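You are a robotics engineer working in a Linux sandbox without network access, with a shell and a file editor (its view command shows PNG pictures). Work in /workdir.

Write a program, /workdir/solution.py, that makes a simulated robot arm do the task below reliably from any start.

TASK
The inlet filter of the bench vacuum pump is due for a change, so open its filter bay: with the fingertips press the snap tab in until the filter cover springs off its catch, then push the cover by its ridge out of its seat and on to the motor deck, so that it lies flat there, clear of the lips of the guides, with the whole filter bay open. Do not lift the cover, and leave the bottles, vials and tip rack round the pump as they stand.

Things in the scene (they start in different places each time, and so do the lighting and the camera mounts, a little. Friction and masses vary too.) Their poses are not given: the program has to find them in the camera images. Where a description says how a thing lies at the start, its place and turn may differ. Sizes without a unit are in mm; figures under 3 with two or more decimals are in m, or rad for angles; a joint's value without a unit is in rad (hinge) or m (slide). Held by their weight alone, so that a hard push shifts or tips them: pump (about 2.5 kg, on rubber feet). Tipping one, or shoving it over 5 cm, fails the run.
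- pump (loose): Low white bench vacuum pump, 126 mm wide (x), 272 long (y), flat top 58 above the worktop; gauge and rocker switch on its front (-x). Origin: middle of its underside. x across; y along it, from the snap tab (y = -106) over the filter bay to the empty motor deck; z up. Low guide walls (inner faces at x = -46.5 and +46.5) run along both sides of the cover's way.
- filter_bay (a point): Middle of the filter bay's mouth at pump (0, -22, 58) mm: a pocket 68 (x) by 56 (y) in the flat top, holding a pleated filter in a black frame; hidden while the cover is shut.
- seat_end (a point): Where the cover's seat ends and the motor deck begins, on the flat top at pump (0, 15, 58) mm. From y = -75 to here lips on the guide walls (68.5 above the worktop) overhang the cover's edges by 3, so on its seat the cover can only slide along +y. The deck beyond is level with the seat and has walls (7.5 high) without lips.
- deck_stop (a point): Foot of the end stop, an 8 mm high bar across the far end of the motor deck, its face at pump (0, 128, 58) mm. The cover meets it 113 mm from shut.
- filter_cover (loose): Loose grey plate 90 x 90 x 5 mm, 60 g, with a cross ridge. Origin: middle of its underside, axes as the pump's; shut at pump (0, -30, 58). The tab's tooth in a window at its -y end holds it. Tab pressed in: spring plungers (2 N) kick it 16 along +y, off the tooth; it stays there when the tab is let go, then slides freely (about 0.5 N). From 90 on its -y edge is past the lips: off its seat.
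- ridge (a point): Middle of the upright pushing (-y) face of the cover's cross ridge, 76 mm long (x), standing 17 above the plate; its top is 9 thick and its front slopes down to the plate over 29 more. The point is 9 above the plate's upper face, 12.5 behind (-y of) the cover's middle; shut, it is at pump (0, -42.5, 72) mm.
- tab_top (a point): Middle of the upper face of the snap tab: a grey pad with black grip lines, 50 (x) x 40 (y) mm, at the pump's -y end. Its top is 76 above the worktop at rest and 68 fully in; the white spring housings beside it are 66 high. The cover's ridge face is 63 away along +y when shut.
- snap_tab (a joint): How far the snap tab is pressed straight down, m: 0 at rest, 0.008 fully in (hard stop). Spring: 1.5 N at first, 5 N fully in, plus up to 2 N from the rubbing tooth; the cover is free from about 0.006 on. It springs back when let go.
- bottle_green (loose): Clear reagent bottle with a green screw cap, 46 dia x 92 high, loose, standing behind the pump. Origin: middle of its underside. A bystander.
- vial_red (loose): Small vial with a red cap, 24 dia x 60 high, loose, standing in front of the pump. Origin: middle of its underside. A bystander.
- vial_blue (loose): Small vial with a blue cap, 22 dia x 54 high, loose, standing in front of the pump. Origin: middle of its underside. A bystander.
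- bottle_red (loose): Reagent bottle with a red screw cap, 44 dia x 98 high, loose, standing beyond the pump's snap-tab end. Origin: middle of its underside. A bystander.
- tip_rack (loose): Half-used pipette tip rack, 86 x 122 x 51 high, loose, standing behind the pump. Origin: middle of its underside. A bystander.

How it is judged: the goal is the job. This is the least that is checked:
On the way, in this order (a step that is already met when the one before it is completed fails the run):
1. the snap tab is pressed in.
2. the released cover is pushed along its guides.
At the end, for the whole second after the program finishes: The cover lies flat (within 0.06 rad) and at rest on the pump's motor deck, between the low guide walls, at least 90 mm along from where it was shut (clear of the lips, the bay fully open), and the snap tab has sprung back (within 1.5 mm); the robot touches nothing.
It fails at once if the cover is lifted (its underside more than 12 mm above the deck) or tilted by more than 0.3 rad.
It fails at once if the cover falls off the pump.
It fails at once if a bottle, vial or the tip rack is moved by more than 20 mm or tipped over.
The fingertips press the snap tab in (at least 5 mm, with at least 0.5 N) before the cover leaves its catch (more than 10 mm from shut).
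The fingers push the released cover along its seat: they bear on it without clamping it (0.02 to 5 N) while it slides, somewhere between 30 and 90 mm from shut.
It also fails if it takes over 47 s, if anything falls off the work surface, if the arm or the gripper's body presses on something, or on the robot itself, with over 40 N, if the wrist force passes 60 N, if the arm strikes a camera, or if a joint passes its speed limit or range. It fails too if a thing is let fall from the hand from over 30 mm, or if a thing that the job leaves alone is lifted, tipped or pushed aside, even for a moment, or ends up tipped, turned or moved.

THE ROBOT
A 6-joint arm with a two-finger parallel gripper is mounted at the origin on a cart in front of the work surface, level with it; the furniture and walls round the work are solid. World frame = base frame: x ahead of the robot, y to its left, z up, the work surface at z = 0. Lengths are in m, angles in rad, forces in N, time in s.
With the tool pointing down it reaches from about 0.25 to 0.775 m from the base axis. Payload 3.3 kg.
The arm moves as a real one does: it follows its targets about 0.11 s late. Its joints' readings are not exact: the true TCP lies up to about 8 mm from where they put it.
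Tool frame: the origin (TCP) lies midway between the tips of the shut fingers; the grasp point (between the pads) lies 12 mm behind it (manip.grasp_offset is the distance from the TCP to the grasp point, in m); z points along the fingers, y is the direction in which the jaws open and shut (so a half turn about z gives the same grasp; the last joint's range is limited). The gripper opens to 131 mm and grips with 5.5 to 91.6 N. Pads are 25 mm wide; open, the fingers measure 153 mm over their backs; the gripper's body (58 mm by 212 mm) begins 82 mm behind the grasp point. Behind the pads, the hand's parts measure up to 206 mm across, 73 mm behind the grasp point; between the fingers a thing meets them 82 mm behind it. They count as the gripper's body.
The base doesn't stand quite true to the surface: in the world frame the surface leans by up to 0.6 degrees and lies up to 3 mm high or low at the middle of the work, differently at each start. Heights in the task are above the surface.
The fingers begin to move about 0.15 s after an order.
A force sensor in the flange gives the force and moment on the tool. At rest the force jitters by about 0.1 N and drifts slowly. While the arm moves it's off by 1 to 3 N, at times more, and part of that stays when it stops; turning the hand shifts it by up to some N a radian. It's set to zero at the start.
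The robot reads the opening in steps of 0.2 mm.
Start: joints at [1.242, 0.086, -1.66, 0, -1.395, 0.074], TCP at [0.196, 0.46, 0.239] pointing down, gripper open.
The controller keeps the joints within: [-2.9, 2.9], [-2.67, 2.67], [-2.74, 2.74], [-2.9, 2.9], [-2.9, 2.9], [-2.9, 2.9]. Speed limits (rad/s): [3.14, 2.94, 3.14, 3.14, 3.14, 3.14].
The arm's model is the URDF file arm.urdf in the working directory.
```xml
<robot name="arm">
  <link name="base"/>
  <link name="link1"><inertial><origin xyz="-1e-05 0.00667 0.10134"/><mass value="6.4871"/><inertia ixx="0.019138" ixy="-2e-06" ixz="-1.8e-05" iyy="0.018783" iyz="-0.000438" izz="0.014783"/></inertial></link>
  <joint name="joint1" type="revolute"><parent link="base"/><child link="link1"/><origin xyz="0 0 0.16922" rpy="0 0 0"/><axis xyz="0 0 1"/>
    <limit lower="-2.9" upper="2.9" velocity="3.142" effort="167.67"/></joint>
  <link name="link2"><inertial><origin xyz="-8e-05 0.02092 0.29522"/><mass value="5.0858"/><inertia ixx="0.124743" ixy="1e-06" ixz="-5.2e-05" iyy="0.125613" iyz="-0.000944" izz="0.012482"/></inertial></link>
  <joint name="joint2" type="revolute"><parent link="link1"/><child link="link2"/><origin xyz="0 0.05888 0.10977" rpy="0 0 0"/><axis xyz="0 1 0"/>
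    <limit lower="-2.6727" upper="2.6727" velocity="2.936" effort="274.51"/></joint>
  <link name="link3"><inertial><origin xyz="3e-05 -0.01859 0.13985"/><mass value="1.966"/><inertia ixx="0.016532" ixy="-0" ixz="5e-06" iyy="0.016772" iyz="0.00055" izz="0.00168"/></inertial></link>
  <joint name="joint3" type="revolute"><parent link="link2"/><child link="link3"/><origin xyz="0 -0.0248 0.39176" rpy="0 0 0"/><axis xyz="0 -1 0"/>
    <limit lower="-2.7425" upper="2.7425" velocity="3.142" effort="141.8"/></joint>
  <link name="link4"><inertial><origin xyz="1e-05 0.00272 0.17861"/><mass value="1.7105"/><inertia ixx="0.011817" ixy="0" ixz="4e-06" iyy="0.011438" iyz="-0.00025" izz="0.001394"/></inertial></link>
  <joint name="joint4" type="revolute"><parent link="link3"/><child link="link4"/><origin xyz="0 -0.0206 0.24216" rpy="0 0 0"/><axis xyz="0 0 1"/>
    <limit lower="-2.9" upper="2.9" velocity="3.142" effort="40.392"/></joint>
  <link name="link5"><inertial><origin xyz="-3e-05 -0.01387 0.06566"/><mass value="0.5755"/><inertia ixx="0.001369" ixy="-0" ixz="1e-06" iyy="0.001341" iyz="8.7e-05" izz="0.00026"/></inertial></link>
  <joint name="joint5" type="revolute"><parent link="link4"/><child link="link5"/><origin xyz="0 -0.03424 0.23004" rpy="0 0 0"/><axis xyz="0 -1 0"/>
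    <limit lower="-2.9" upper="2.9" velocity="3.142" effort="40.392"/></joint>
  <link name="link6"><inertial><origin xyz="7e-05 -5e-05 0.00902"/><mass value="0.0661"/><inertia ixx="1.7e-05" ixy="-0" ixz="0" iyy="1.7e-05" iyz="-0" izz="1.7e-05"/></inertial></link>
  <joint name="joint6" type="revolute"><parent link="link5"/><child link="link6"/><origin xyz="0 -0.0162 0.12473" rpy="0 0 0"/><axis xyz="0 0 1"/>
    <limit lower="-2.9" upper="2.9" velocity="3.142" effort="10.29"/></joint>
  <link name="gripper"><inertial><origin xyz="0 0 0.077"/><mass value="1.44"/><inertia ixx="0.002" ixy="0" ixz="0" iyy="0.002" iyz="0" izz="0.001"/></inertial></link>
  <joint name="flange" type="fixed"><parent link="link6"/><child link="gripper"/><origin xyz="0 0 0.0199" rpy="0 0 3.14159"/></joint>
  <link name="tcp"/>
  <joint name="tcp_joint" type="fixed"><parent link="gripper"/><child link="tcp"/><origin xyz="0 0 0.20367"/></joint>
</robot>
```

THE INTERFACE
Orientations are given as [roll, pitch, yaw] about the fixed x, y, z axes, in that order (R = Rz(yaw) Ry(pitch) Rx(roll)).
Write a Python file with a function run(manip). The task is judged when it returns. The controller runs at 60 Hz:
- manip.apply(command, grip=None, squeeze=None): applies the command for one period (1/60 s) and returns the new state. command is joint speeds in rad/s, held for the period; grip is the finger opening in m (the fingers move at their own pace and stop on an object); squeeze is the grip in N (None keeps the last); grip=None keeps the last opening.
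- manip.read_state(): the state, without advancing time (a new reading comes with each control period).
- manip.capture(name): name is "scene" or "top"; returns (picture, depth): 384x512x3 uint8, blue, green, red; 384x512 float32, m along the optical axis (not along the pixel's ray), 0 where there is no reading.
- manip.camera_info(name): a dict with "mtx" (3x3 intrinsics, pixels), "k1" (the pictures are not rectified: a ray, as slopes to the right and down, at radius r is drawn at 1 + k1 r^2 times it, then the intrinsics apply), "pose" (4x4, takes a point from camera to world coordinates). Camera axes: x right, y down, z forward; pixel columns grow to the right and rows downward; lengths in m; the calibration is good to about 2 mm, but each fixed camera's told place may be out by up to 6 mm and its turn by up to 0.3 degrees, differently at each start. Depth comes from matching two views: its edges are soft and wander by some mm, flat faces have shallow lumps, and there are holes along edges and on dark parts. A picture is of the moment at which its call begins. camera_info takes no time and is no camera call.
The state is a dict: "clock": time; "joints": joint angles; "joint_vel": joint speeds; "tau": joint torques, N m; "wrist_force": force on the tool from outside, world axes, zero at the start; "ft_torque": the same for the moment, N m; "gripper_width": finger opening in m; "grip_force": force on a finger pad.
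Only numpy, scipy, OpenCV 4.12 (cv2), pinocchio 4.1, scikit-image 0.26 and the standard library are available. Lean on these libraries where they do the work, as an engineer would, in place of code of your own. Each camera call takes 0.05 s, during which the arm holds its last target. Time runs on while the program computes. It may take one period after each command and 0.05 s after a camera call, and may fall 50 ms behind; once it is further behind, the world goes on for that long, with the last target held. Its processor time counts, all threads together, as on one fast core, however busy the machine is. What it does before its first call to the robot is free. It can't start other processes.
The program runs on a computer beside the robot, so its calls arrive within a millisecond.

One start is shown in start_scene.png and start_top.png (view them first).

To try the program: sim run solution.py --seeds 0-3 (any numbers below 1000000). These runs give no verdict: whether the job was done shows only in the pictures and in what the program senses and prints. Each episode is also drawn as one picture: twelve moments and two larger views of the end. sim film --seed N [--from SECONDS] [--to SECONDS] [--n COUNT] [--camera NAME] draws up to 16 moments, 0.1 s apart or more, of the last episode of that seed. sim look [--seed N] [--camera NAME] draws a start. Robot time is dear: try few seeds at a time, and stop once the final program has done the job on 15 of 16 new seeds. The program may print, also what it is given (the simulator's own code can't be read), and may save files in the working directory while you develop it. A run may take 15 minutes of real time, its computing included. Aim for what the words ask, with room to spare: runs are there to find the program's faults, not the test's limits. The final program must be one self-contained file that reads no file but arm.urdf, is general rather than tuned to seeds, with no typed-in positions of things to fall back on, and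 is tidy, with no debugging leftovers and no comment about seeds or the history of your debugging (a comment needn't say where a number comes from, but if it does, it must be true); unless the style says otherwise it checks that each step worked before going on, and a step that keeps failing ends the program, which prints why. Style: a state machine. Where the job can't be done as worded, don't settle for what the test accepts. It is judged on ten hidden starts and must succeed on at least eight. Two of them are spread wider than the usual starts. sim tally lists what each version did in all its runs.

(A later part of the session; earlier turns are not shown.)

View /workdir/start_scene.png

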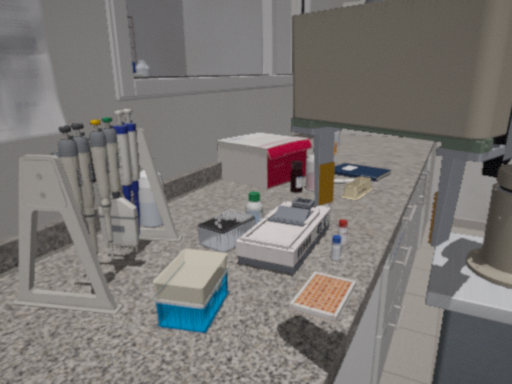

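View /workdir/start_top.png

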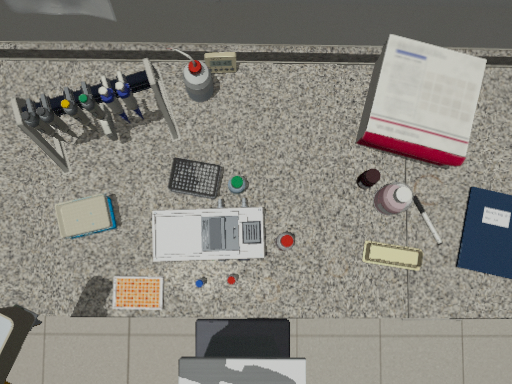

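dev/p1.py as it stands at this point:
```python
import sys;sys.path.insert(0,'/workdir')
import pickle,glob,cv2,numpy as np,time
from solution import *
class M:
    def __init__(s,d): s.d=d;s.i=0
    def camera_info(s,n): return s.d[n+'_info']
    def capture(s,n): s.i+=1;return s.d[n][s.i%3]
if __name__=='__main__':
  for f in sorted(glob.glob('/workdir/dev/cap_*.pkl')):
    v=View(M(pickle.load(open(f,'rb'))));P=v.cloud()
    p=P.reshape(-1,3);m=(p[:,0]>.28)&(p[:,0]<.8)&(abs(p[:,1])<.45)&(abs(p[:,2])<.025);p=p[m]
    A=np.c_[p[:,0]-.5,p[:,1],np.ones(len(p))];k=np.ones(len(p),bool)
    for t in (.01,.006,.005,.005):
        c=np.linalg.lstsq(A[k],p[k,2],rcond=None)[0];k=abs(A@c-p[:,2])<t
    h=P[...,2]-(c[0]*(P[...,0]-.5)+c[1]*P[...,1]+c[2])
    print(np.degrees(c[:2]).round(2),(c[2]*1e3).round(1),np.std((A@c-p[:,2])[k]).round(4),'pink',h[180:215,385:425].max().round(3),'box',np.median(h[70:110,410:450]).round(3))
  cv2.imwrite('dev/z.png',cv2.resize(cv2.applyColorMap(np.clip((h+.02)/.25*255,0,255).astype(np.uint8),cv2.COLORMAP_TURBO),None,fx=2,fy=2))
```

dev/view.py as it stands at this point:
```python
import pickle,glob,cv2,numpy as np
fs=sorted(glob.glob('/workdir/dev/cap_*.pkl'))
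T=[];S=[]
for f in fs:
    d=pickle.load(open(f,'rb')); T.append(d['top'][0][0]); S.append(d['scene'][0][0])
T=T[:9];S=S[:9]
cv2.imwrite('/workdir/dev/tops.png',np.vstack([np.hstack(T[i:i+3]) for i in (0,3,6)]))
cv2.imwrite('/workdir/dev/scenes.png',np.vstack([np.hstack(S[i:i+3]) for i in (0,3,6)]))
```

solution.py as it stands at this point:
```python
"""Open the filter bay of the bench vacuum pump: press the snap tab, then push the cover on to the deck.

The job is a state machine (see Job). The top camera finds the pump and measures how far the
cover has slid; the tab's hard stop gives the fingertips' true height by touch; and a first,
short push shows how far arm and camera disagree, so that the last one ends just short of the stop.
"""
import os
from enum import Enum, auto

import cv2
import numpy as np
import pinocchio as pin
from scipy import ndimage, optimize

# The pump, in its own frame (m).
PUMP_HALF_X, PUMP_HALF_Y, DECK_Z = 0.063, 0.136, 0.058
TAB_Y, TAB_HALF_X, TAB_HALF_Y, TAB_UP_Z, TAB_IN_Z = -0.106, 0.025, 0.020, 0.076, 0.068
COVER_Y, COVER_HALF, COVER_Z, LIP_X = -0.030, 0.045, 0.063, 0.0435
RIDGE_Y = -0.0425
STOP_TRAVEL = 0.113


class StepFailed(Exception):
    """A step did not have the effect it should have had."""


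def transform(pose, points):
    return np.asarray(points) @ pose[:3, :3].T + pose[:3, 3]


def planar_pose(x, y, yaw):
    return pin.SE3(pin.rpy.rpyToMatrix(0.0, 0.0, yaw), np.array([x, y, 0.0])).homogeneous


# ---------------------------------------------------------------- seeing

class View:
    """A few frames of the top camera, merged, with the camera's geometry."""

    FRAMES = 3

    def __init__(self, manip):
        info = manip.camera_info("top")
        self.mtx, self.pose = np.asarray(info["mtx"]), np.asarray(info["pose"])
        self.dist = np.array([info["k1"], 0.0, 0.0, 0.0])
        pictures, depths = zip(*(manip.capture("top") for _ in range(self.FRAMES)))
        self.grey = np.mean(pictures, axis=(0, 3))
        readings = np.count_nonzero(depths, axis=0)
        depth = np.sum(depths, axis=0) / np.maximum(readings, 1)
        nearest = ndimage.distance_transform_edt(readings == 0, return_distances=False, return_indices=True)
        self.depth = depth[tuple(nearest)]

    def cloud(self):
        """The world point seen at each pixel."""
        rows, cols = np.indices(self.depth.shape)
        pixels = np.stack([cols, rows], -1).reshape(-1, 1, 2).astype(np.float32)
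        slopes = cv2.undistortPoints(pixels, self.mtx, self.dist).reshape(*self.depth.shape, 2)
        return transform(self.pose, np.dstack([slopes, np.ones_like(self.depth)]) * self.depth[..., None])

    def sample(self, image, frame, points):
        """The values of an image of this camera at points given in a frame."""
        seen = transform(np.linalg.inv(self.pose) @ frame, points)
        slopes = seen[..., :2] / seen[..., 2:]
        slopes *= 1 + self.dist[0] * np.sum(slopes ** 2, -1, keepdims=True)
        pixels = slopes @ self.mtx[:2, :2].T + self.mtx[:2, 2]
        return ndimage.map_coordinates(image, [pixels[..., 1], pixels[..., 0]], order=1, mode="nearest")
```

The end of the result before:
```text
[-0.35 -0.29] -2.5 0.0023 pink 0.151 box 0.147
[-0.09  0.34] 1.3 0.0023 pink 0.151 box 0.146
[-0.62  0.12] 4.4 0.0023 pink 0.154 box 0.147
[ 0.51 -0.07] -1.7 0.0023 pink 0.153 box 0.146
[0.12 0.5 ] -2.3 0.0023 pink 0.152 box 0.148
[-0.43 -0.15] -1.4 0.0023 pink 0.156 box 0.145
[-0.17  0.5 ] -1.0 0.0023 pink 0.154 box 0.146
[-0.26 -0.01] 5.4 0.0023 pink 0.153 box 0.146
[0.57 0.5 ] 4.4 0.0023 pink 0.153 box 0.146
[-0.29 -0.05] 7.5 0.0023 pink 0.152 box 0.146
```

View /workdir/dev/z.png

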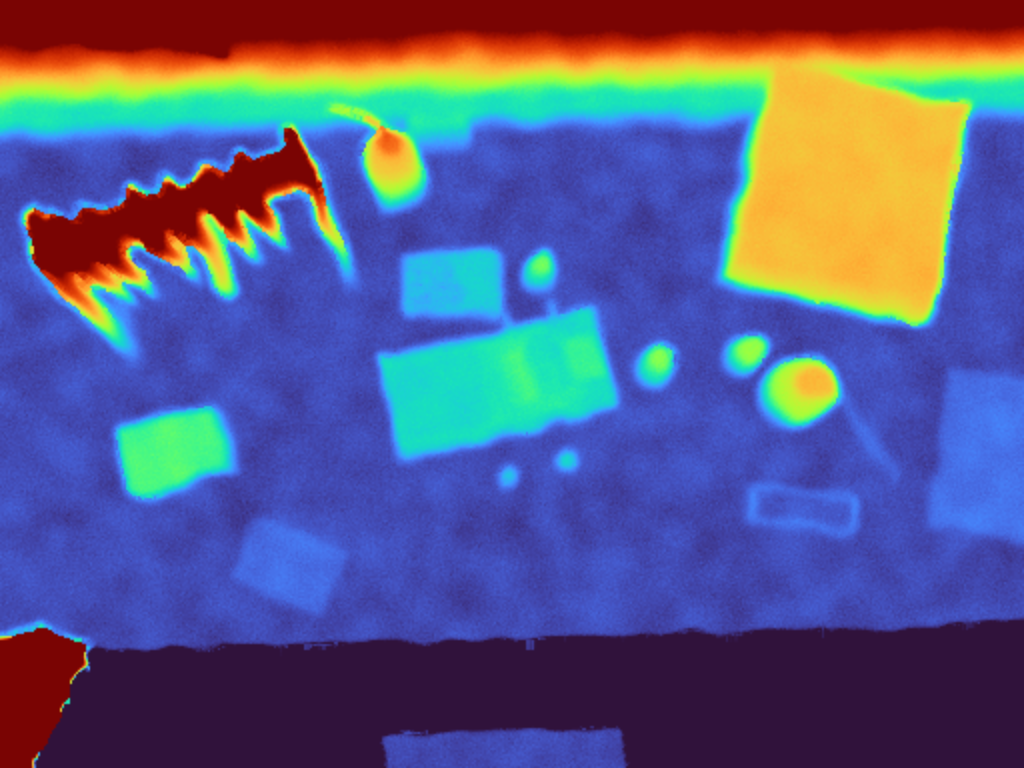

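```bash
cd /workdir; cat >> solution.py <<'E'


def find_worktop(cloud):
    """The worktop's frame: the world frame, leant and raised on to the fitted surface."""
    points = cloud[::2, ::2].reshape(-1, 3)
    points = points[(np.abs(points[:, 2]) < 0.025) & (np.linalg.norm(points[:, :2], axis=1) < REACH)]
    terms = np.c_[points[:, :2], np.ones(len(points))]
    inliers = np.ones(len(points), bool)
    for tolerance in (0.010, 0.006, 0.005, 0.005):
        plane = np.linalg.lstsq(terms[inliers], points[inliers, 2], rcond=None)[0]
        inliers = np.abs(terms @ plane - points[:, 2]) < tolerance
    lean = pin.exp3(np.array([plane[1], -plane[0], 0.0]))
    return pin.SE3(lean, np.array([0.0, 0.0, plane[2]])).homogeneous


def find_plateau(view, worktop, heights):
    """Rough (x, y, yaw), up to a half turn, of the patch with the pump's size and height."""
    cell, rim = 0.004, 0.016
    xs, ys = np.arange(0.0, REACH + PUMP_HALF_Y, cell), np.arange(-REACH, REACH, cell)
    grid = np.stack(np.meshgrid(xs, ys, [DECK_Z], indexing="ij"), -1)[:, :, 0]
    level = view.sample(heights, worktop, grid)
    plateau = ((level > DECK_Z - 0.015) & (level < TAB_UP_Z + 0.012)).astype(np.float32)
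    half = int(np.hypot(PUMP_HALF_X + rim, PUMP_HALF_Y + rim) / cell)
    du, dv = np.mgrid[-half:half + 1, -half:half + 1] * cell
    matches = []
    for yaw in np.radians(np.arange(-90, 90, 4)):
        outside = np.maximum(np.abs(du * np.cos(yaw) + dv * np.sin(yaw)) - PUMP_HALF_X,
                             np.abs(dv * np.cos(yaw) - du * np.sin(yaw)) - PUMP_HALF_Y)
        shape = np.select([outside < 0, outside < rim], [1.0, -1.0]).astype(np.float32)
        scores = cv2.filter2D(plateau, -1, shape, borderType=cv2.BORDER_CONSTANT) / np.sum(shape > 0)
        i, j = np.unravel_index(np.argmax(scores), scores.shape)
        matches.append((scores[i, j], xs[i], ys[j], yaw))
    score, *place = max(matches)
    if score < 0.6:
        raise StepFailed(f"nothing of the pump's shape is in view (match {score:.2f})")
    return place


def rectangle_edges(centre_y, half_x, half_y, z):
    """Points along a rectangle's sides, with their outward normals."""
    points, normals = [], []
    for sign in (-1, 1):
        for y in np.arange(-half_y + 0.005, half_y - 0.004, 0.003):
            points.append([sign * half_x, centre_y + y, z])
            normals.append([sign, 0, 0])
        for x in np.arange(-half_x + 0.005, half_x - 0.004, 0.003):
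            points.append([x, centre_y + sign * half_y, z])
            normals.append([0, sign, 0])
    return np.array(points), np.array(normals, float)


def brightening(view, frame, points, normals, step=0.0025):
    """How much brighter the picture gets along each normal, from -1 to 1."""
    ahead, behind = view.sample(view.grey, frame, np.stack([points + step * normals, points - step * normals]))
    return (ahead - behind) / (ahead + behind + 1.0)


def fit_pump(view, worktop, place):
    """Refine a rough place on the picture's edges. Returns (edge contrast, pump frame)."""
    outline, outward = rectangle_edges(0.0, PUMP_HALF_X, PUMP_HALF_Y, DECK_Z)
    tab, off_tab = rectangle_edges(TAB_Y, TAB_HALF_X, TAB_HALF_Y, TAB_UP_Z)
    points, to_white = np.vstack([outline, tab]), np.vstack([-outward, off_tab])

    def frame(change):
        return worktop @ planar_pose(*place) @ planar_pose(*change * [0.001, 0.001, 0.01])

    change = np.zeros(3)
    for step in (0.006, 0.0025):
        fit = optimize.minimize(
            lambda c: -brightening(view, frame(c), points, to_white, step).mean(), change, method="Nelder-Mead",
            options={"initial_simplex": change + 2 * np.eye(4, 3), "xatol": 0.05, "fatol": 1e-4})
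        change = fit.x
    return -fit.fun, frame(change)


def find_pump(view):
    """The pump's frame in the world."""
    cloud = view.cloud()
    worktop = find_worktop(cloud)
    heights = transform(np.linalg.inv(worktop), cloud)[..., 2]
    x, y, yaw = find_plateau(view, worktop, heights)
    contrast, pump = max((fit_pump(view, worktop, (x, y, yaw + turn)) for turn in (0.0, np.pi)),
                         key=lambda fit: fit[0])
    if contrast < 0.04:
        raise StepFailed(f"the pump's edges are not visible (contrast {contrast:.2f})")
    return pump


def cover_travel(view, pump):
    """How far the cover is from shut: where a grey plate of its length best fits on the white top."""
    points, normals = rectangle_edges(COVER_Y, LIP_X, COVER_HALF, COVER_Z)
    travels = np.arange(-0.008, STOP_TRAVEL + 0.008, 0.0005)
    contrast = brightening(view, pump, points + travels[:, None, None] * [0, 1, 0], normals)
    front, back, sides = (np.median(contrast[:, edge], axis=1)
                          for edge in (normals[:, 1] > 0, normals[:, 1] < 0, normals[:, 1] == 0))
    scores = front + back + sides
    best = np.argmax(scores)
    if scores[best] < 0.15:
        raise StepFailed(f"the cover is not visible (contrast {scores[best]:.2f})")
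    return travels[best]
E
sed -i 's/^STOP_TRAVEL = 0.113/STOP_TRAVEL = 0.113\nREACH = 0.775/' solution.py
cat > dev/p2.py <<'E'
from p1 import *
import solution as S
def patch(v,pump,z=.06,img=None):
    xs,ys=np.arange(.09,-.09,-.0005),np.arange(.16,-.16,-.0005)
    g=np.stack(np.meshgrid(xs,ys,[z],indexing='ij'),-1)[:,:,0]
    a=cv2.cvtColor(np.clip(v.sample(v.grey,pump,g),0,255).astype(np.uint8),cv2.COLOR_GRAY2BGR)
    return a
def draw(a,pts,c):
    for p in pts: a[int(round((.09-p[0])/.0005)),int(round((.16-p[1])/.0005))]=c
if __name__=='__main__':
  o=[]
  for f in sorted(glob.glob('/workdir/dev/cap_*.pkl')):
    t=time.process_time();v=View(M(pickle.load(open(f,'rb'))));pump=find_pump(v);s=cover_travel(v,pump);t=time.process_time()-t
    cl=v.cloud();w=find_worktop(cl);h=transform(np.linalg.inv(w),cl)[...,2];x,y,yaw=find_plateau(v,w,h)
    print(pump[:3,3].round(4),np.degrees(np.arctan2(pump[1,0],pump[0,0])).round(1),'rough',np.round([x,y,np.degrees(yaw)],3),[round(fit_pump(v,w,(x,y,yaw+k))[0],3) for k in (0,np.pi)],s.round(4),round(t,2))
    a=patch(v,pump)
    for r in ((0,.063,.136,0),(TAB_Y,.025,.02,0),(COVER_Y+s,LIP_X,.045,0)): draw(a,rectangle_edges(*r)[0],(0,0,255))
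    o.append(a)
  cv2.imwrite('/workdir/dev/z.png',np.vstack([np.hstack(o[i:i+2]) for i in range(0,8,2)]))
E
cd dev; python3 p2.py
```

View /workdir/dev/z.png

```text
[ 0.4897 -0.0706 -0.0022] -157.0 rough [ 0.488 -0.071 22.   ] [np.float64(0.167), np.float64(0.188)] 0.073 0.32
[ 0.4921 -0.0449  0.0009] -28.1 rough [  0.492  -0.043 -30.   ] [np.float64(0.204), np.float64(0.196)] 0.0 0.31
[ 0.5074 -0.0446  0.0042] -154.4 rough [ 0.504 -0.043 26.   ] [np.float64(0.219), np.float64(0.222)] 0.058 0.23
[ 0.5104 -0.1006 -0.0014] -175.4 rough [ 0.508 -0.103  2.   ] [np.float64(0.164), np.float64(0.168)] 0.074 0.24
[ 0.479  -0.0321 -0.0027] 156.5 rough [  0.476  -0.035 -22.   ] [np.float64(0.209), np.float64(0.215)] 0.0605 0.23
[ 0.5529 -0.0743 -0.0016] 155.7 rough [  0.552  -0.071 -26.   ] [np.float64(0.169), np.float64(0.175)] 0.0595 0.23
[ 4.665e-01  8.070e-02 -4.000e-04] 167.3 rough [  0.464   0.081 -14.   ] [np.float64(0.098), np.float64(0.102)] 0.114 0.23
[0.4622 0.0322 0.0055] 172.9 rough [ 0.46   0.033 -6.   ] [np.float64(0.113), np.float64(0.12)] 0.115 0.23
[0.4633 0.0153 0.0043] -15.8 rough [  0.46    0.017 -14.   ] [np.float64(0.129), np.float64(0.127)] 0.0 0.23
[ 0.5718 -0.0063  0.0073] -167.6 rough [ 5.72e-01 -7.00e-03  1.40e+01] [np.float64(0.16), np.float64(0.174)] 0.073 0.23
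```

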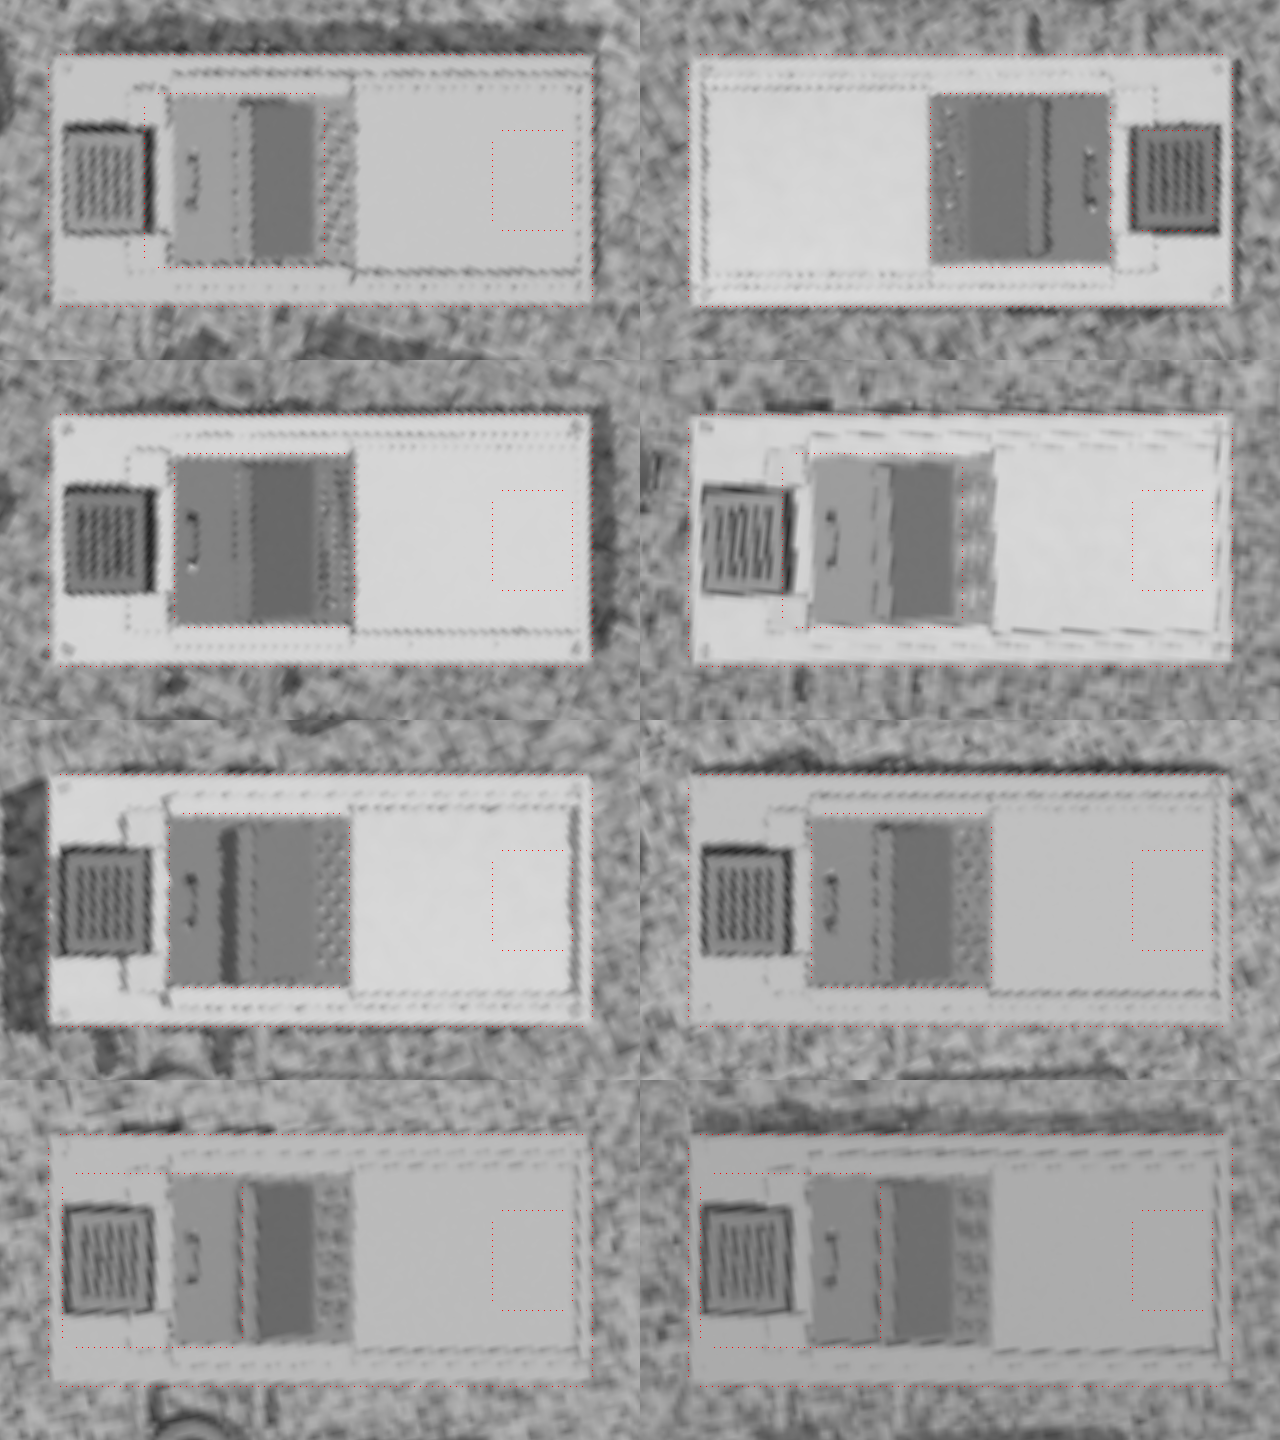

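```bash
cd /workdir; python3 - <<'E'
s=open('solution.py').read()
s=s.replace("rectangle_edges(TAB_Y, TAB_HALF_X, TAB_HALF_Y, TAB_UP_Z)","rectangle_edges(TAB_Y, TAB_HALF_X + TAB_RIM, TAB_HALF_Y + TAB_RIM, TAB_IN_Z)")
s=s.replace("COVER_Y, COVER_HALF,","TAB_RIM = 0.003             # width of the dark border seen round the tab\nCOVER_Y, COVER_HALF,",1)
s=s.replace('''    contrast, pump = max((fit_pump(view, worktop, (x, y, yaw + turn)) for turn in (0.0, np.pi)),
                         key=lambda fit: fit[0])
''','''    yaw = min((yaw, yaw + np.pi), key=lambda turn: tab_brightness(view, worktop @ planar_pose(x, y, turn)))
    contrast, pump = fit_pump(view, worktop, (x, y, yaw))
''')
s=s.replace('''def find_pump(view):''','''def tab_brightness(view, pump):
    """Mean brightness where the tab should be; it is darker than the deck at the other end."""
    points, _ = rectangle_edges(TAB_Y, 0.7 * TAB_HALF_X, 0.7 * TAB_HALF_Y, TAB_UP_Z)
    return view.sample(view.grey, pump, points).mean()


def find_pump(view):''')
open('solution.py','w').write(s)
E
cd dev; python3 p2.py
```

View /workdir/dev/z.png

```text
[ 0.4894 -0.0702 -0.0022] 22.9 rough [ 0.488 -0.071 22.   ] [np.float64(0.249), np.float64(0.186)] 0.0015 0.26
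[ 0.492  -0.0452  0.0009] -28.0 rough [  0.492  -0.043 -30.   ] [np.float64(0.261), np.float64(0.197)] 0.0005 0.23
[ 0.507  -0.0438  0.0042] 25.5 rough [ 0.504 -0.043 26.   ] [np.float64(0.286), np.float64(0.217)] 0.0015 0.28
[ 0.5103 -0.1004 -0.0014] 4.6 rough [ 0.508 -0.103  2.   ] [np.float64(0.23), np.float64(0.166)] 0.0015 0.22
[ 0.4786 -0.0329 -0.0027] -23.5 rough [  0.476  -0.035 -22.   ] [np.float64(0.273), np.float64(0.217)] 0.0 0.23
[ 0.5527 -0.0747 -0.0016] -24.4 rough [  0.552  -0.071 -26.   ] [np.float64(0.241), np.float64(0.174)] 0.0005 0.23
[ 4.663e-01  8.060e-02 -4.000e-04] -12.7 rough [  0.464   0.081 -14.   ] [np.float64(0.159), np.float64(0.102)] 0.001 0.22
[0.462  0.0316 0.0055] -7.2 rough [ 0.46   0.033 -6.   ] [np.float64(0.17), np.float64(0.121)] 0.0005 0.22
[0.4632 0.0147 0.0043] -15.8 rough [  0.46    0.017 -14.   ] [np.float64(0.198), np.float64(0.127)] 0.001 0.23
[ 0.5718 -0.0062  0.0073] 12.3 rough [ 5.72e-01 -7.00e-03  1.40e+01] [np.float64(0.232), np.float64(0.174)] 0.0005 0.23
```

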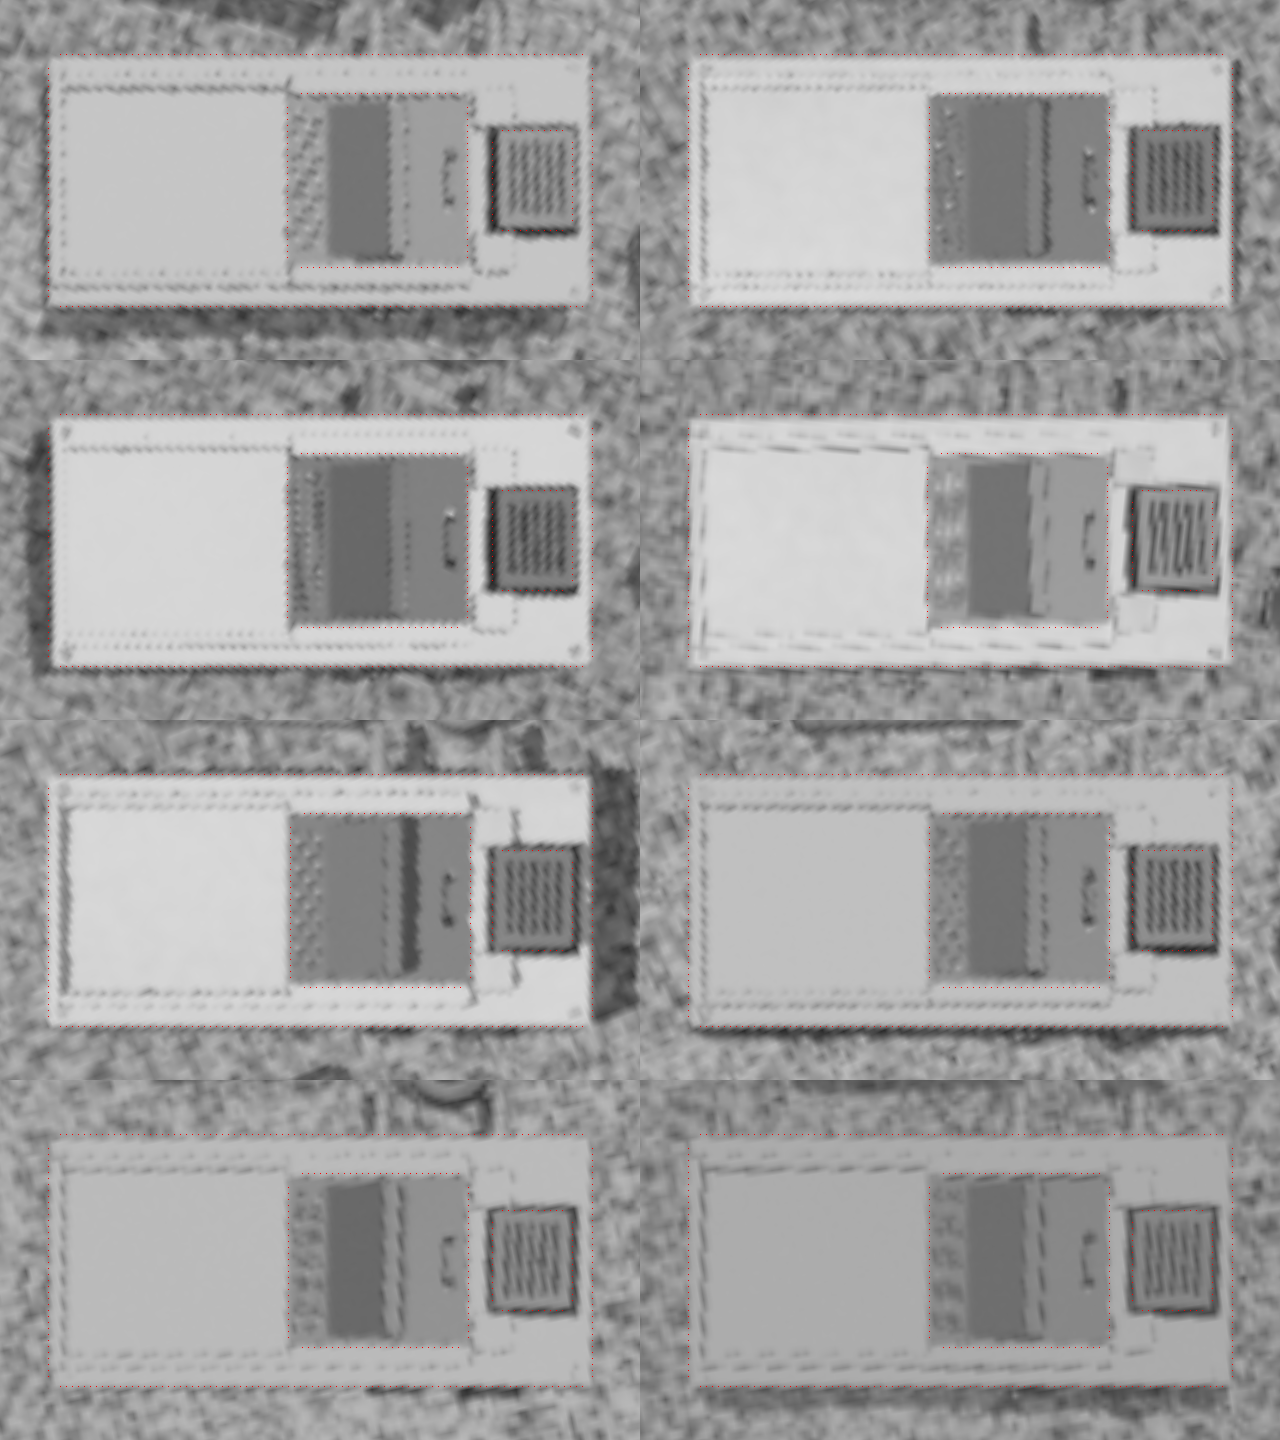

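```bash
cd /workdir; python3 - <<'E'
s=open('solution.py').read()
s=s.replace("REACH = 0.775\n",'''
# The robot.
PERIOD = 1 / 60
REACH = 0.775
JOINT_LIMIT = np.array([2.9, 2.67, 2.74, 2.9, 2.9, 2.9]) - 0.03
JOINT_SPEED = 1.8           # rad/s, the most that is asked of any joint
FINGER_HALF = 0.0125        # half a pad's width
FINGER_GAP = 0.010          # the fingertips stand side by side, this far apart

# The plan. Heights are of the fingertips above the worktop.
TRANSIT_Z = 0.150           # above the bottles
HOVER_Z = 0.098             # above tab and ridge, whatever the arm's and the camera's errors
PUSH_Z = 0.070              # 7 mm over the cover's plate, 10 mm below the top of its ridge
FAST, SLOW, PUSH_SPEED, PRESS_SPEED = 0.45, 0.10, 0.05, 0.010       # m/s
PRESS_FORCE = 10.0          # N, more than the tab's spring and tooth can give: its hard stop
JAM_FORCE = 7.0             # N, far more than the sliding cover needs
RELEASED_TRAVEL = 0.011     # the cover is off its catch
FIRST_TRAVEL = 0.080        # a push that cannot reach the end stop, whatever the errors
OPEN_TRAVEL = 0.104         # well past the lips (0.090) and short of the stop, where the cover could tip
OPEN_ENOUGH = 0.098
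ATTEMPTS = 3
''')
s+='''

# ---------------------------------------------------------------- moving

class Arm:
    """Straight, force-guarded tool moves on top of the joint speed interface."""

    def __init__(self, manip):
        self.manip = manip
        self.model = pin.buildModelFromUrdf(os.path.join(os.path.dirname(os.path.abspath(__file__)), "arm.urdf"))
        self.data = self.model.createData()
        self.tcp = self.model.getFrameId("tcp")
        self.state = manip.read_state()
        self.target = np.array(self.state["joints"])
        self.force = np.array(self.state["wrist_force"])

    def pose_at(self, joints):
        pin.framesForwardKinematics(self.model, self.data, joints)
        return self.data.oMf[self.tcp].copy()

    @property
    def pose(self):
        """The tool's pose by the joints' readings."""
        return self.pose_at(np.asarray(self.state["joints"]))

    def solve(self, pose, joints):
        """The joints for a tool pose, by Newton steps from nearby joints."""
        for _ in range(20):
            error = pin.log6(self.pose_at(joints).actInv(pose)).vector
            if np.linalg.norm(error) < 1e-6 and np.all(np.abs(joints) < JOINT_LIMIT):
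                return joints
            jacobian = pin.computeFrameJacobian(self.model, self.data, joints, self.tcp)
            joints = joints + np.linalg.lstsq(jacobian, error, rcond=None)[0]
        raise StepFailed(f"the arm cannot reach {pose.translation.round(3)}")

    def step(self, joints):
        """Head for these joints for one period."""
        speeds = (joints - self.target) / PERIOD
        speeds /= max(1.0, np.abs(speeds).max() / JOINT_SPEED)
        self.state = self.manip.apply(speeds, grip=FINGER_GAP)
        self.target = self.target + speeds * PERIOD
        self.force += 0.4 * (self.state["wrist_force"] - self.force)

    def wait(self, seconds):
        for _ in range(round(seconds / PERIOD)):
            self.step(self.target)

    def move(self, goal, speed, force_limit=np.inf, ramp=0.4):
        """Go straight to a pose. Stops and returns False if the force changes by more than the limit."""
        start, rest_force = self.pose_at(self.target), self.force.copy()
        shift, turn = goal.translation - start.translation, pin.log3(start.rotation.T @ goal.rotation)
        cruise = max(np.linalg.norm(shift) / speed, np.linalg.norm(turn) / 0.9, PERIOD)
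        pace = np.convolve(np.ones(round(cruise / PERIOD)), np.hanning(round(ramp / PERIOD) + 2)[1:-1])
        for share in np.cumsum(pace) / pace.sum():
            pose = pin.SE3(start.rotation @ pin.exp3(share * turn), start.translation + share * shift)
            self.step(self.solve(pose, self.target))
            if np.linalg.norm(self.force - rest_force) > force_limit:
                return False
        return True


# ---------------------------------------------------------------- the job

class State(Enum):
    LOCATE = auto()
    PRESS = auto()
    CHECK_RELEASE = auto()
    PUSH = auto()
    CHECK_TRAVEL = auto()
    DONE = auto()


class Job:
    """One method for each state; each returns the next state or raises StepFailed."""

    def __init__(self, manip):
        self.manip = manip
        self.arm = Arm(manip)
        self.lookout = self.arm.pose        # from here the arm hides nothing from the top camera
        self.pump = None                    # the pump's frame, as the camera sees it
        self.travel = 0.0                   # of the cover, as last seen
        self.offset = np.zeros(3)           # the arm's reading less the camera's, along the pump's axes
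        self.calibrated = False             # whether a push has given the offset along the pump
        self.pushed_to = None               # where the arm read its fingertips at the end of the last push

    def tool_pose(self, y, z):
        """Fingers down on the pump's middle line, jaws across it, which keeps the hand off its neighbours."""
        axes = self.pump[:3, :3]
        turns = [axes @ pin.rpy.rpyToMatrix(np.pi, 0.0, yaw) for yaw in (np.pi / 2, -np.pi / 2)]
        rotation = max(turns, key=lambda turn: np.trace(self.lookout.rotation.T @ turn))
        return pin.SE3(rotation, transform(self.pump, self.offset + [0.0, y, z]))

    def fingertips(self):
        """The arm's reading of its fingertips in the pump's frame."""
        return transform(np.linalg.inv(self.pump), self.arm.pose.translation)

    def hover(self, y):
        self.arm.move(self.tool_pose(y, TRANSIT_Z), FAST)
        self.arm.move(self.tool_pose(y, HOVER_Z), 2 * SLOW)
        self.arm.wait(0.3)

    def withdraw(self):
        """Rise straight up from the pump and clear the camera's view."""
        above = self.arm.pose_at(self.arm.target)
        above.translation[2] = max(above.translation[2], TRANSIT_Z)
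        self.arm.move(above, 2 * SLOW)
        self.arm.move(self.lookout, FAST)

    def look(self):
        view = View(self.manip)
        self.pump = find_pump(view)
        self.travel = cover_travel(view, self.pump)

    def locate(self):
        self.look()
        return State.PRESS

    def press(self):
        self.hover(TAB_Y)
        bottomed = not self.arm.move(self.tool_pose(TAB_Y, TAB_IN_Z - 0.016), PRESS_SPEED, PRESS_FORCE, ramp=0.1)
        self.arm.wait(0.4)
        height = self.fingertips()[2]
        self.withdraw()
        if not bottomed:
            raise StepFailed("the fingertips did not meet the tab's stop")
        self.offset[2] = height - TAB_IN_Z
        return State.CHECK_RELEASE

    def check_release(self):
        self.look()
        return State.PUSH if self.travel > RELEASED_TRAVEL else State.PRESS

    def push(self):
        behind = RIDGE_Y - FINGER_HALF
        start = behind + self.travel - (0.010 if self.calibrated else 0.020)
        end = behind + (OPEN_TRAVEL if self.calibrated else FIRST_TRAVEL)
        self.hover(start)
        free = self.arm.move(self.tool_pose(start, PUSH_Z), PUSH_SPEED, JAM_FORCE, ramp=0.2)
        if free:
            self.arm.wait(0.2)
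            free = self.arm.move(self.tool_pose(end, PUSH_Z), PUSH_SPEED, JAM_FORCE)
            self.arm.wait(0.3)
            self.pushed_to = self.fingertips()[1]
            self.arm.move(self.tool_pose(end - 0.006, PUSH_Z), SLOW, ramp=0.2)
        self.withdraw()
        return State.CHECK_TRAVEL

    def check_travel(self):
        self.look()
        self.offset[1] = self.pushed_to - (RIDGE_Y - FINGER_HALF + self.travel)
        self.calibrated = True
        return State.DONE if self.travel >= OPEN_ENOUGH else State.PUSH

    def run(self):
        state = State.LOCATE
        while state is not State.DONE:
            state = getattr(self, state.name.lower())()
            print(f"{self.arm.state['clock']:.1f} {state.name} travel {self.travel:.4f} offset {self.offset.round(4)} pump {self.pump[:3,3].round(4)}")
            if self.arm.state['clock']>35: break


def run(manip):
    Job(manip).run()
'''
open('solution.py','w').write(s)
E
cat > dev/mk.py <<'E'
# builds dev/logged.py = solution + a recording proxy
s=open('/workdir/solution.py').read()
s=s.replace('os.path.dirname(os.path.abspath(__file__))','"/workdir"')
s+='''
_run=run
class _P:
    def __init__(s,m): s.m=m;s.log=[];s.caps=[]
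    def __getattr__(s,k): return getattr(s.m,k)
    def apply(s,c,**k):
        r=s.m.apply(c,**k);s.log.append((np.array(c),r));return r
    def capture(s,n):
        r=s.m.capture(n);s.caps.append(r);return r
def run(manip):
    import pickle,time
    p=_P(manip)
    try: _run(p)
    finally:
        name=f"/workdir/dev/log_{time.time():.3f}.pk";print(name)
        pickle.dump(dict(log=p.log,caps=p.caps,top_info=manip.camera_info("top")),open(name,"wb"))
'''
open('/workdir/dev/logged.py','w').write(s)
E
python3 dev/mk.py; sim run dev/logged.py --seeds 0; ls pics
```

```text
seed 0: ran (28.28 s, 0.72 s of it while the program computed)
  peaks (forces smoothed over 0.04 s; joint_speed as a share of its limit): {'wrist_N': 20.19, 'joint_speed': 0.4}
  printed:
    0.0 PRESS travel 0.0005 offset [0. 0. 0.] pump [ 0.492  -0.0452  0.001 ]
    9.4 CHECK_RELEASE travel 0.0005 offset [0.     0.     0.0004] pump [ 0.492  -0.0452  0.001 ]
    9.4 PUSH travel 0.0165 offset [0.     0.     0.0004] pump [ 0.492  -0.0452  0.001 ]
    18.4 CHECK_TRAVEL travel 0.0165 offset [0.     0.     0.0004] pump [ 0.492  -0.0452  0.001 ]
    18.4 PUSH travel 0.0250 offset [0.     0.0552 0.0004] pump [ 0.492  -0.0452  0.0009]
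    26.7 CHECK_TRAVEL travel 0.0250 offset [0.     0.0552 0.0004] pump [ 0.492  -0.0452  0.0009]
    26.7 DONE travel 0.1130 offset [0.     0.0044 0.0004] pump [ 0.5082 -0.0145  0.0012]
    /workdir/dev/log_1799219805.569.pk
seed 0 drawn, picture: /workdir/pics/film_11_0.png
1 run
film_11_0.png
look_1.png
look_2.png
```

```bash
cd /workdir/dev; cat > p3.py <<'E'
from p2 import *
import pinocchio as pin
f=sys.argv[1] if len(sys.argv)>1 else sorted(glob.glob('log_*.pk'))[-1]
d=pickle.load(open(f,'rb'));o=[]
for i in range(0,len(d['caps']),3):
    v=View(M(dict(top=d['caps'][i:i+3],top_info=d['top_info'])));pump=find_pump(v)
    if i==0:p0=pump
    o.append(patch(v,pump))
o+=[o[0]*0]*(len(o)%2)
im=np.vstack([np.hstack(o[i:i+2]) for i in range(0,len(o),2)])
m=pin.buildModelFromUrdf('/workdir/arm.urdf');dt=m.createData()
L=[]
for c,s in d['log']:
    pin.framesForwardKinematics(m,dt,s['joints']);p=transform(np.linalg.inv(p0),dt.oMf[m.getFrameId('tcp')].translation)
    L.append(np.r_[s['clock'],p*1e3,p0[:3,:3].T@s['wrist_force']])
L=np.array(L);np.save('L.npy',L)
pl=np.full((500,1280,3),255,np.uint8)
for k in range(-10,25,5): cv2.line(pl,(0,350-k*14),(1280,350-k*14),(200,200,200));cv2.putText(pl,str(k),(0,350-k*14),0,.4,0)
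T=L[-1,0]
for k in range(0,int(T)+1,2): cv2.putText(pl,str(k),(int(k/T*1270),495),0,.4,0)
for j,c in zip((4,5,6),((0,0,255),(0,160,0),(255,0,0))): cv2.polylines(pl,[np.c_[L[:,0]/T*1270,350-L[:,j]*14].astype(np.int32)],False,c)
cv2.polylines(pl,[np.c_[L[:,0]/T*1270,350-(L[:,3]-68)*3].astype(np.int32)],False,(0,0,0))
cv2.imwrite('z.png',np.vstack([im,pl]))
E
python3 p3.py; python3 -c "
import numpy as np;np.set_printoptions(suppress=True,precision=2,linewidth=150);L=np.load('L.npy');print(L[(L[:,0]>3.2)&(L[:,0]<7.5)][::4])"
```

View /workdir/dev/z.png

View /workdir/pics/film_11_0.png

```text
[[   3.21    0.91 -105.57   98.97    0.52    0.39   -0.19]
 [   3.27    0.87 -105.58   98.89    0.46    0.53   -0.01]
 [   3.34    0.76 -105.62   98.61    0.47    0.21    0.08]
 [   3.41    0.72 -105.63   98.21    0.12   -0.12    0.14]
 [   3.48    0.65 -105.65   97.51    0.26    0.3     0.35]
 [   3.54    0.54 -105.69   96.65    0.27    0.25   -0.04]
 [   3.61    0.44 -105.72   95.77    0.09    0.14   -0.38]
 [   3.67    0.38 -105.75   94.96    0.15    0.31   -0.07]
 [   3.74    0.35 -105.76   94.22    0.22   -0.05   -0.  ]
 [   3.81    0.35 -105.77   93.52    0.38   -0.07   -0.3 ]
 [   3.88    0.34 -105.77   92.84    0.55    0.06    0.11]
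 [   3.94    0.34 -105.78   92.17    0.05    0.26   -0.14]
 [   4.01    0.34 -105.79   91.5     0.19    0.56    0.18]
 [   4.08    0.31 -105.72   90.81    0.2     0.32    0.38]
 [   4.14    0.3  -105.68   90.13    0.34   -0.12    0.05]
 [   4.21    0.3  -105.68   89.46    0.45    0.29    0.14]
 [   4.28    0.31 -105.76   88.8     0.65    0.38    0.34]
 [   4.34    0.33 -105.87   88.13    0.3     0.07   -0.12]
 [   4.41    0.34 -105.92   87.46    0.24    0.37   -0.  ]
 [   4.47    0.34 -105.94   86.79    0.37    0.6    -0.03]
 [   4.54    0.35 -105.94   86.13    0.31    0.2     0.3 ]
 [   4.61    0.35 -105.95   85.46    0.09    0.17    0.32]
 [   4.67    0.35 -105.95   84.8     0.16    0.18   -0.08]
 [   4.74    0.35 -105.96   84.13    0.27    0.03    0.28]
 [   4.81    0.35 -105.96   83.46    0.26   -0.15    0.14]
 [   4.88    0.36 -105.97   82.79    0.42   -0.02    0.04]
 [   4.94    0.36 -105.97   82.13    0.39    0.38    0.25]
 [   5.01    0.36 -105.98   81.46    0.42    0.08   -0.03]
 [   5.08    0.36 -105.99   80.8     0.61   -0.04    0.05]
 [   5.14    0.36 -105.99   80.13    0.22   -0.12   -0.19]
 [   5.21    0.37 -105.99   79.46    0.36   -0.15    0.18]
 [   5.28    0.37 -106.     78.8     0.38   -0.12    0.26]
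 [   5.34    0.37 -106.01   78.13    0.38    0.16    0.27]
 [   5.41    0.37 -106.01   77.46    0.18    0.38    0.14]
 [   5.47    0.38 -106.02   76.8     0.21    0.11    1.03]
 [   5.54    0.39 -106.02   76.25   -0.04   -0.12    2.25]
 [   5.61    0.4  -106.02   75.66   -0.59    0.27    2.99]
 [   5.67    0.4  -106.03   74.98   -0.24    0.29    3.17]
 [   5.74    0.4  -106.03   74.28   -0.27    0.39    3.52]
 [   5.81    0.4  -106.04   73.6    -0.89    0.88    3.41]
 [   5.88    0.4  -106.04   72.92   -0.69    0.43    4.01]
 [   5.94    0.4  -106.05   72.25   -0.78    0.59    3.96]
 [   6.01    0.4  -106.05   71.57   -1.27    0.87    4.5 ]
 [   6.08    0.4  -106.06   70.88   -1.14    0.69    4.19]
 [   6.14    0.4  -106.06   70.19   -1.18    0.76    4.42]
 [   6.21    0.4  -106.07   69.53   -1.12    0.65    4.63]
 [   6.28    0.4  -106.07   68.87   -1.34    0.89    5.04]
 [   6.34    0.43 -106.08   68.49   -2.98    0.8    16.2 ]
 [   6.41    0.46 -106.08   68.42   -4.19    0.56   19.45]
 [   6.47    0.46 -106.08   68.41   -4.9     0.61   19.89]
 [   6.54    0.47 -106.08   68.41   -4.84    0.38   19.73]
 [   6.61    0.47 -106.08   68.41   -4.79    0.53   19.43]
 [   6.67    0.47 -106.08   68.41   -4.9     0.25   19.84]
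 [   6.74    0.47 -106.08   68.41   -4.95    0.35   19.67]
 [   6.81    0.47 -106.08   68.41   -4.58    0.14   19.63]
 [   6.88    0.47 -106.08   68.41   -4.83    0.03   19.64]
 [   6.94    0.47 -106.08   68.42   -4.7     0.31   19.23]
 [   7.01    0.15 -106.15   69.59    4.75    1.48    3.19]
 [   7.08   -1.74 -106.59   75.08    1.85    0.61    0.15]
 [   7.14   -3.43 -106.94   85.17   -0.39    0.29   -0.59]
 [   7.21   -3.06 -106.73   97.97   -0.      0.06   -0.52]
 [   7.28   -2.27 -106.41  111.6     0.62   -0.08   -0.67]
 [   7.34   -1.6  -106.12  124.41    1.22    0.17    0.51]
 [   7.41   -0.99 -105.88  134.8    -0.      0.3     0.95]
 [   7.47   -0.67 -105.74  141.95    0.31    0.5     0.71]]
```

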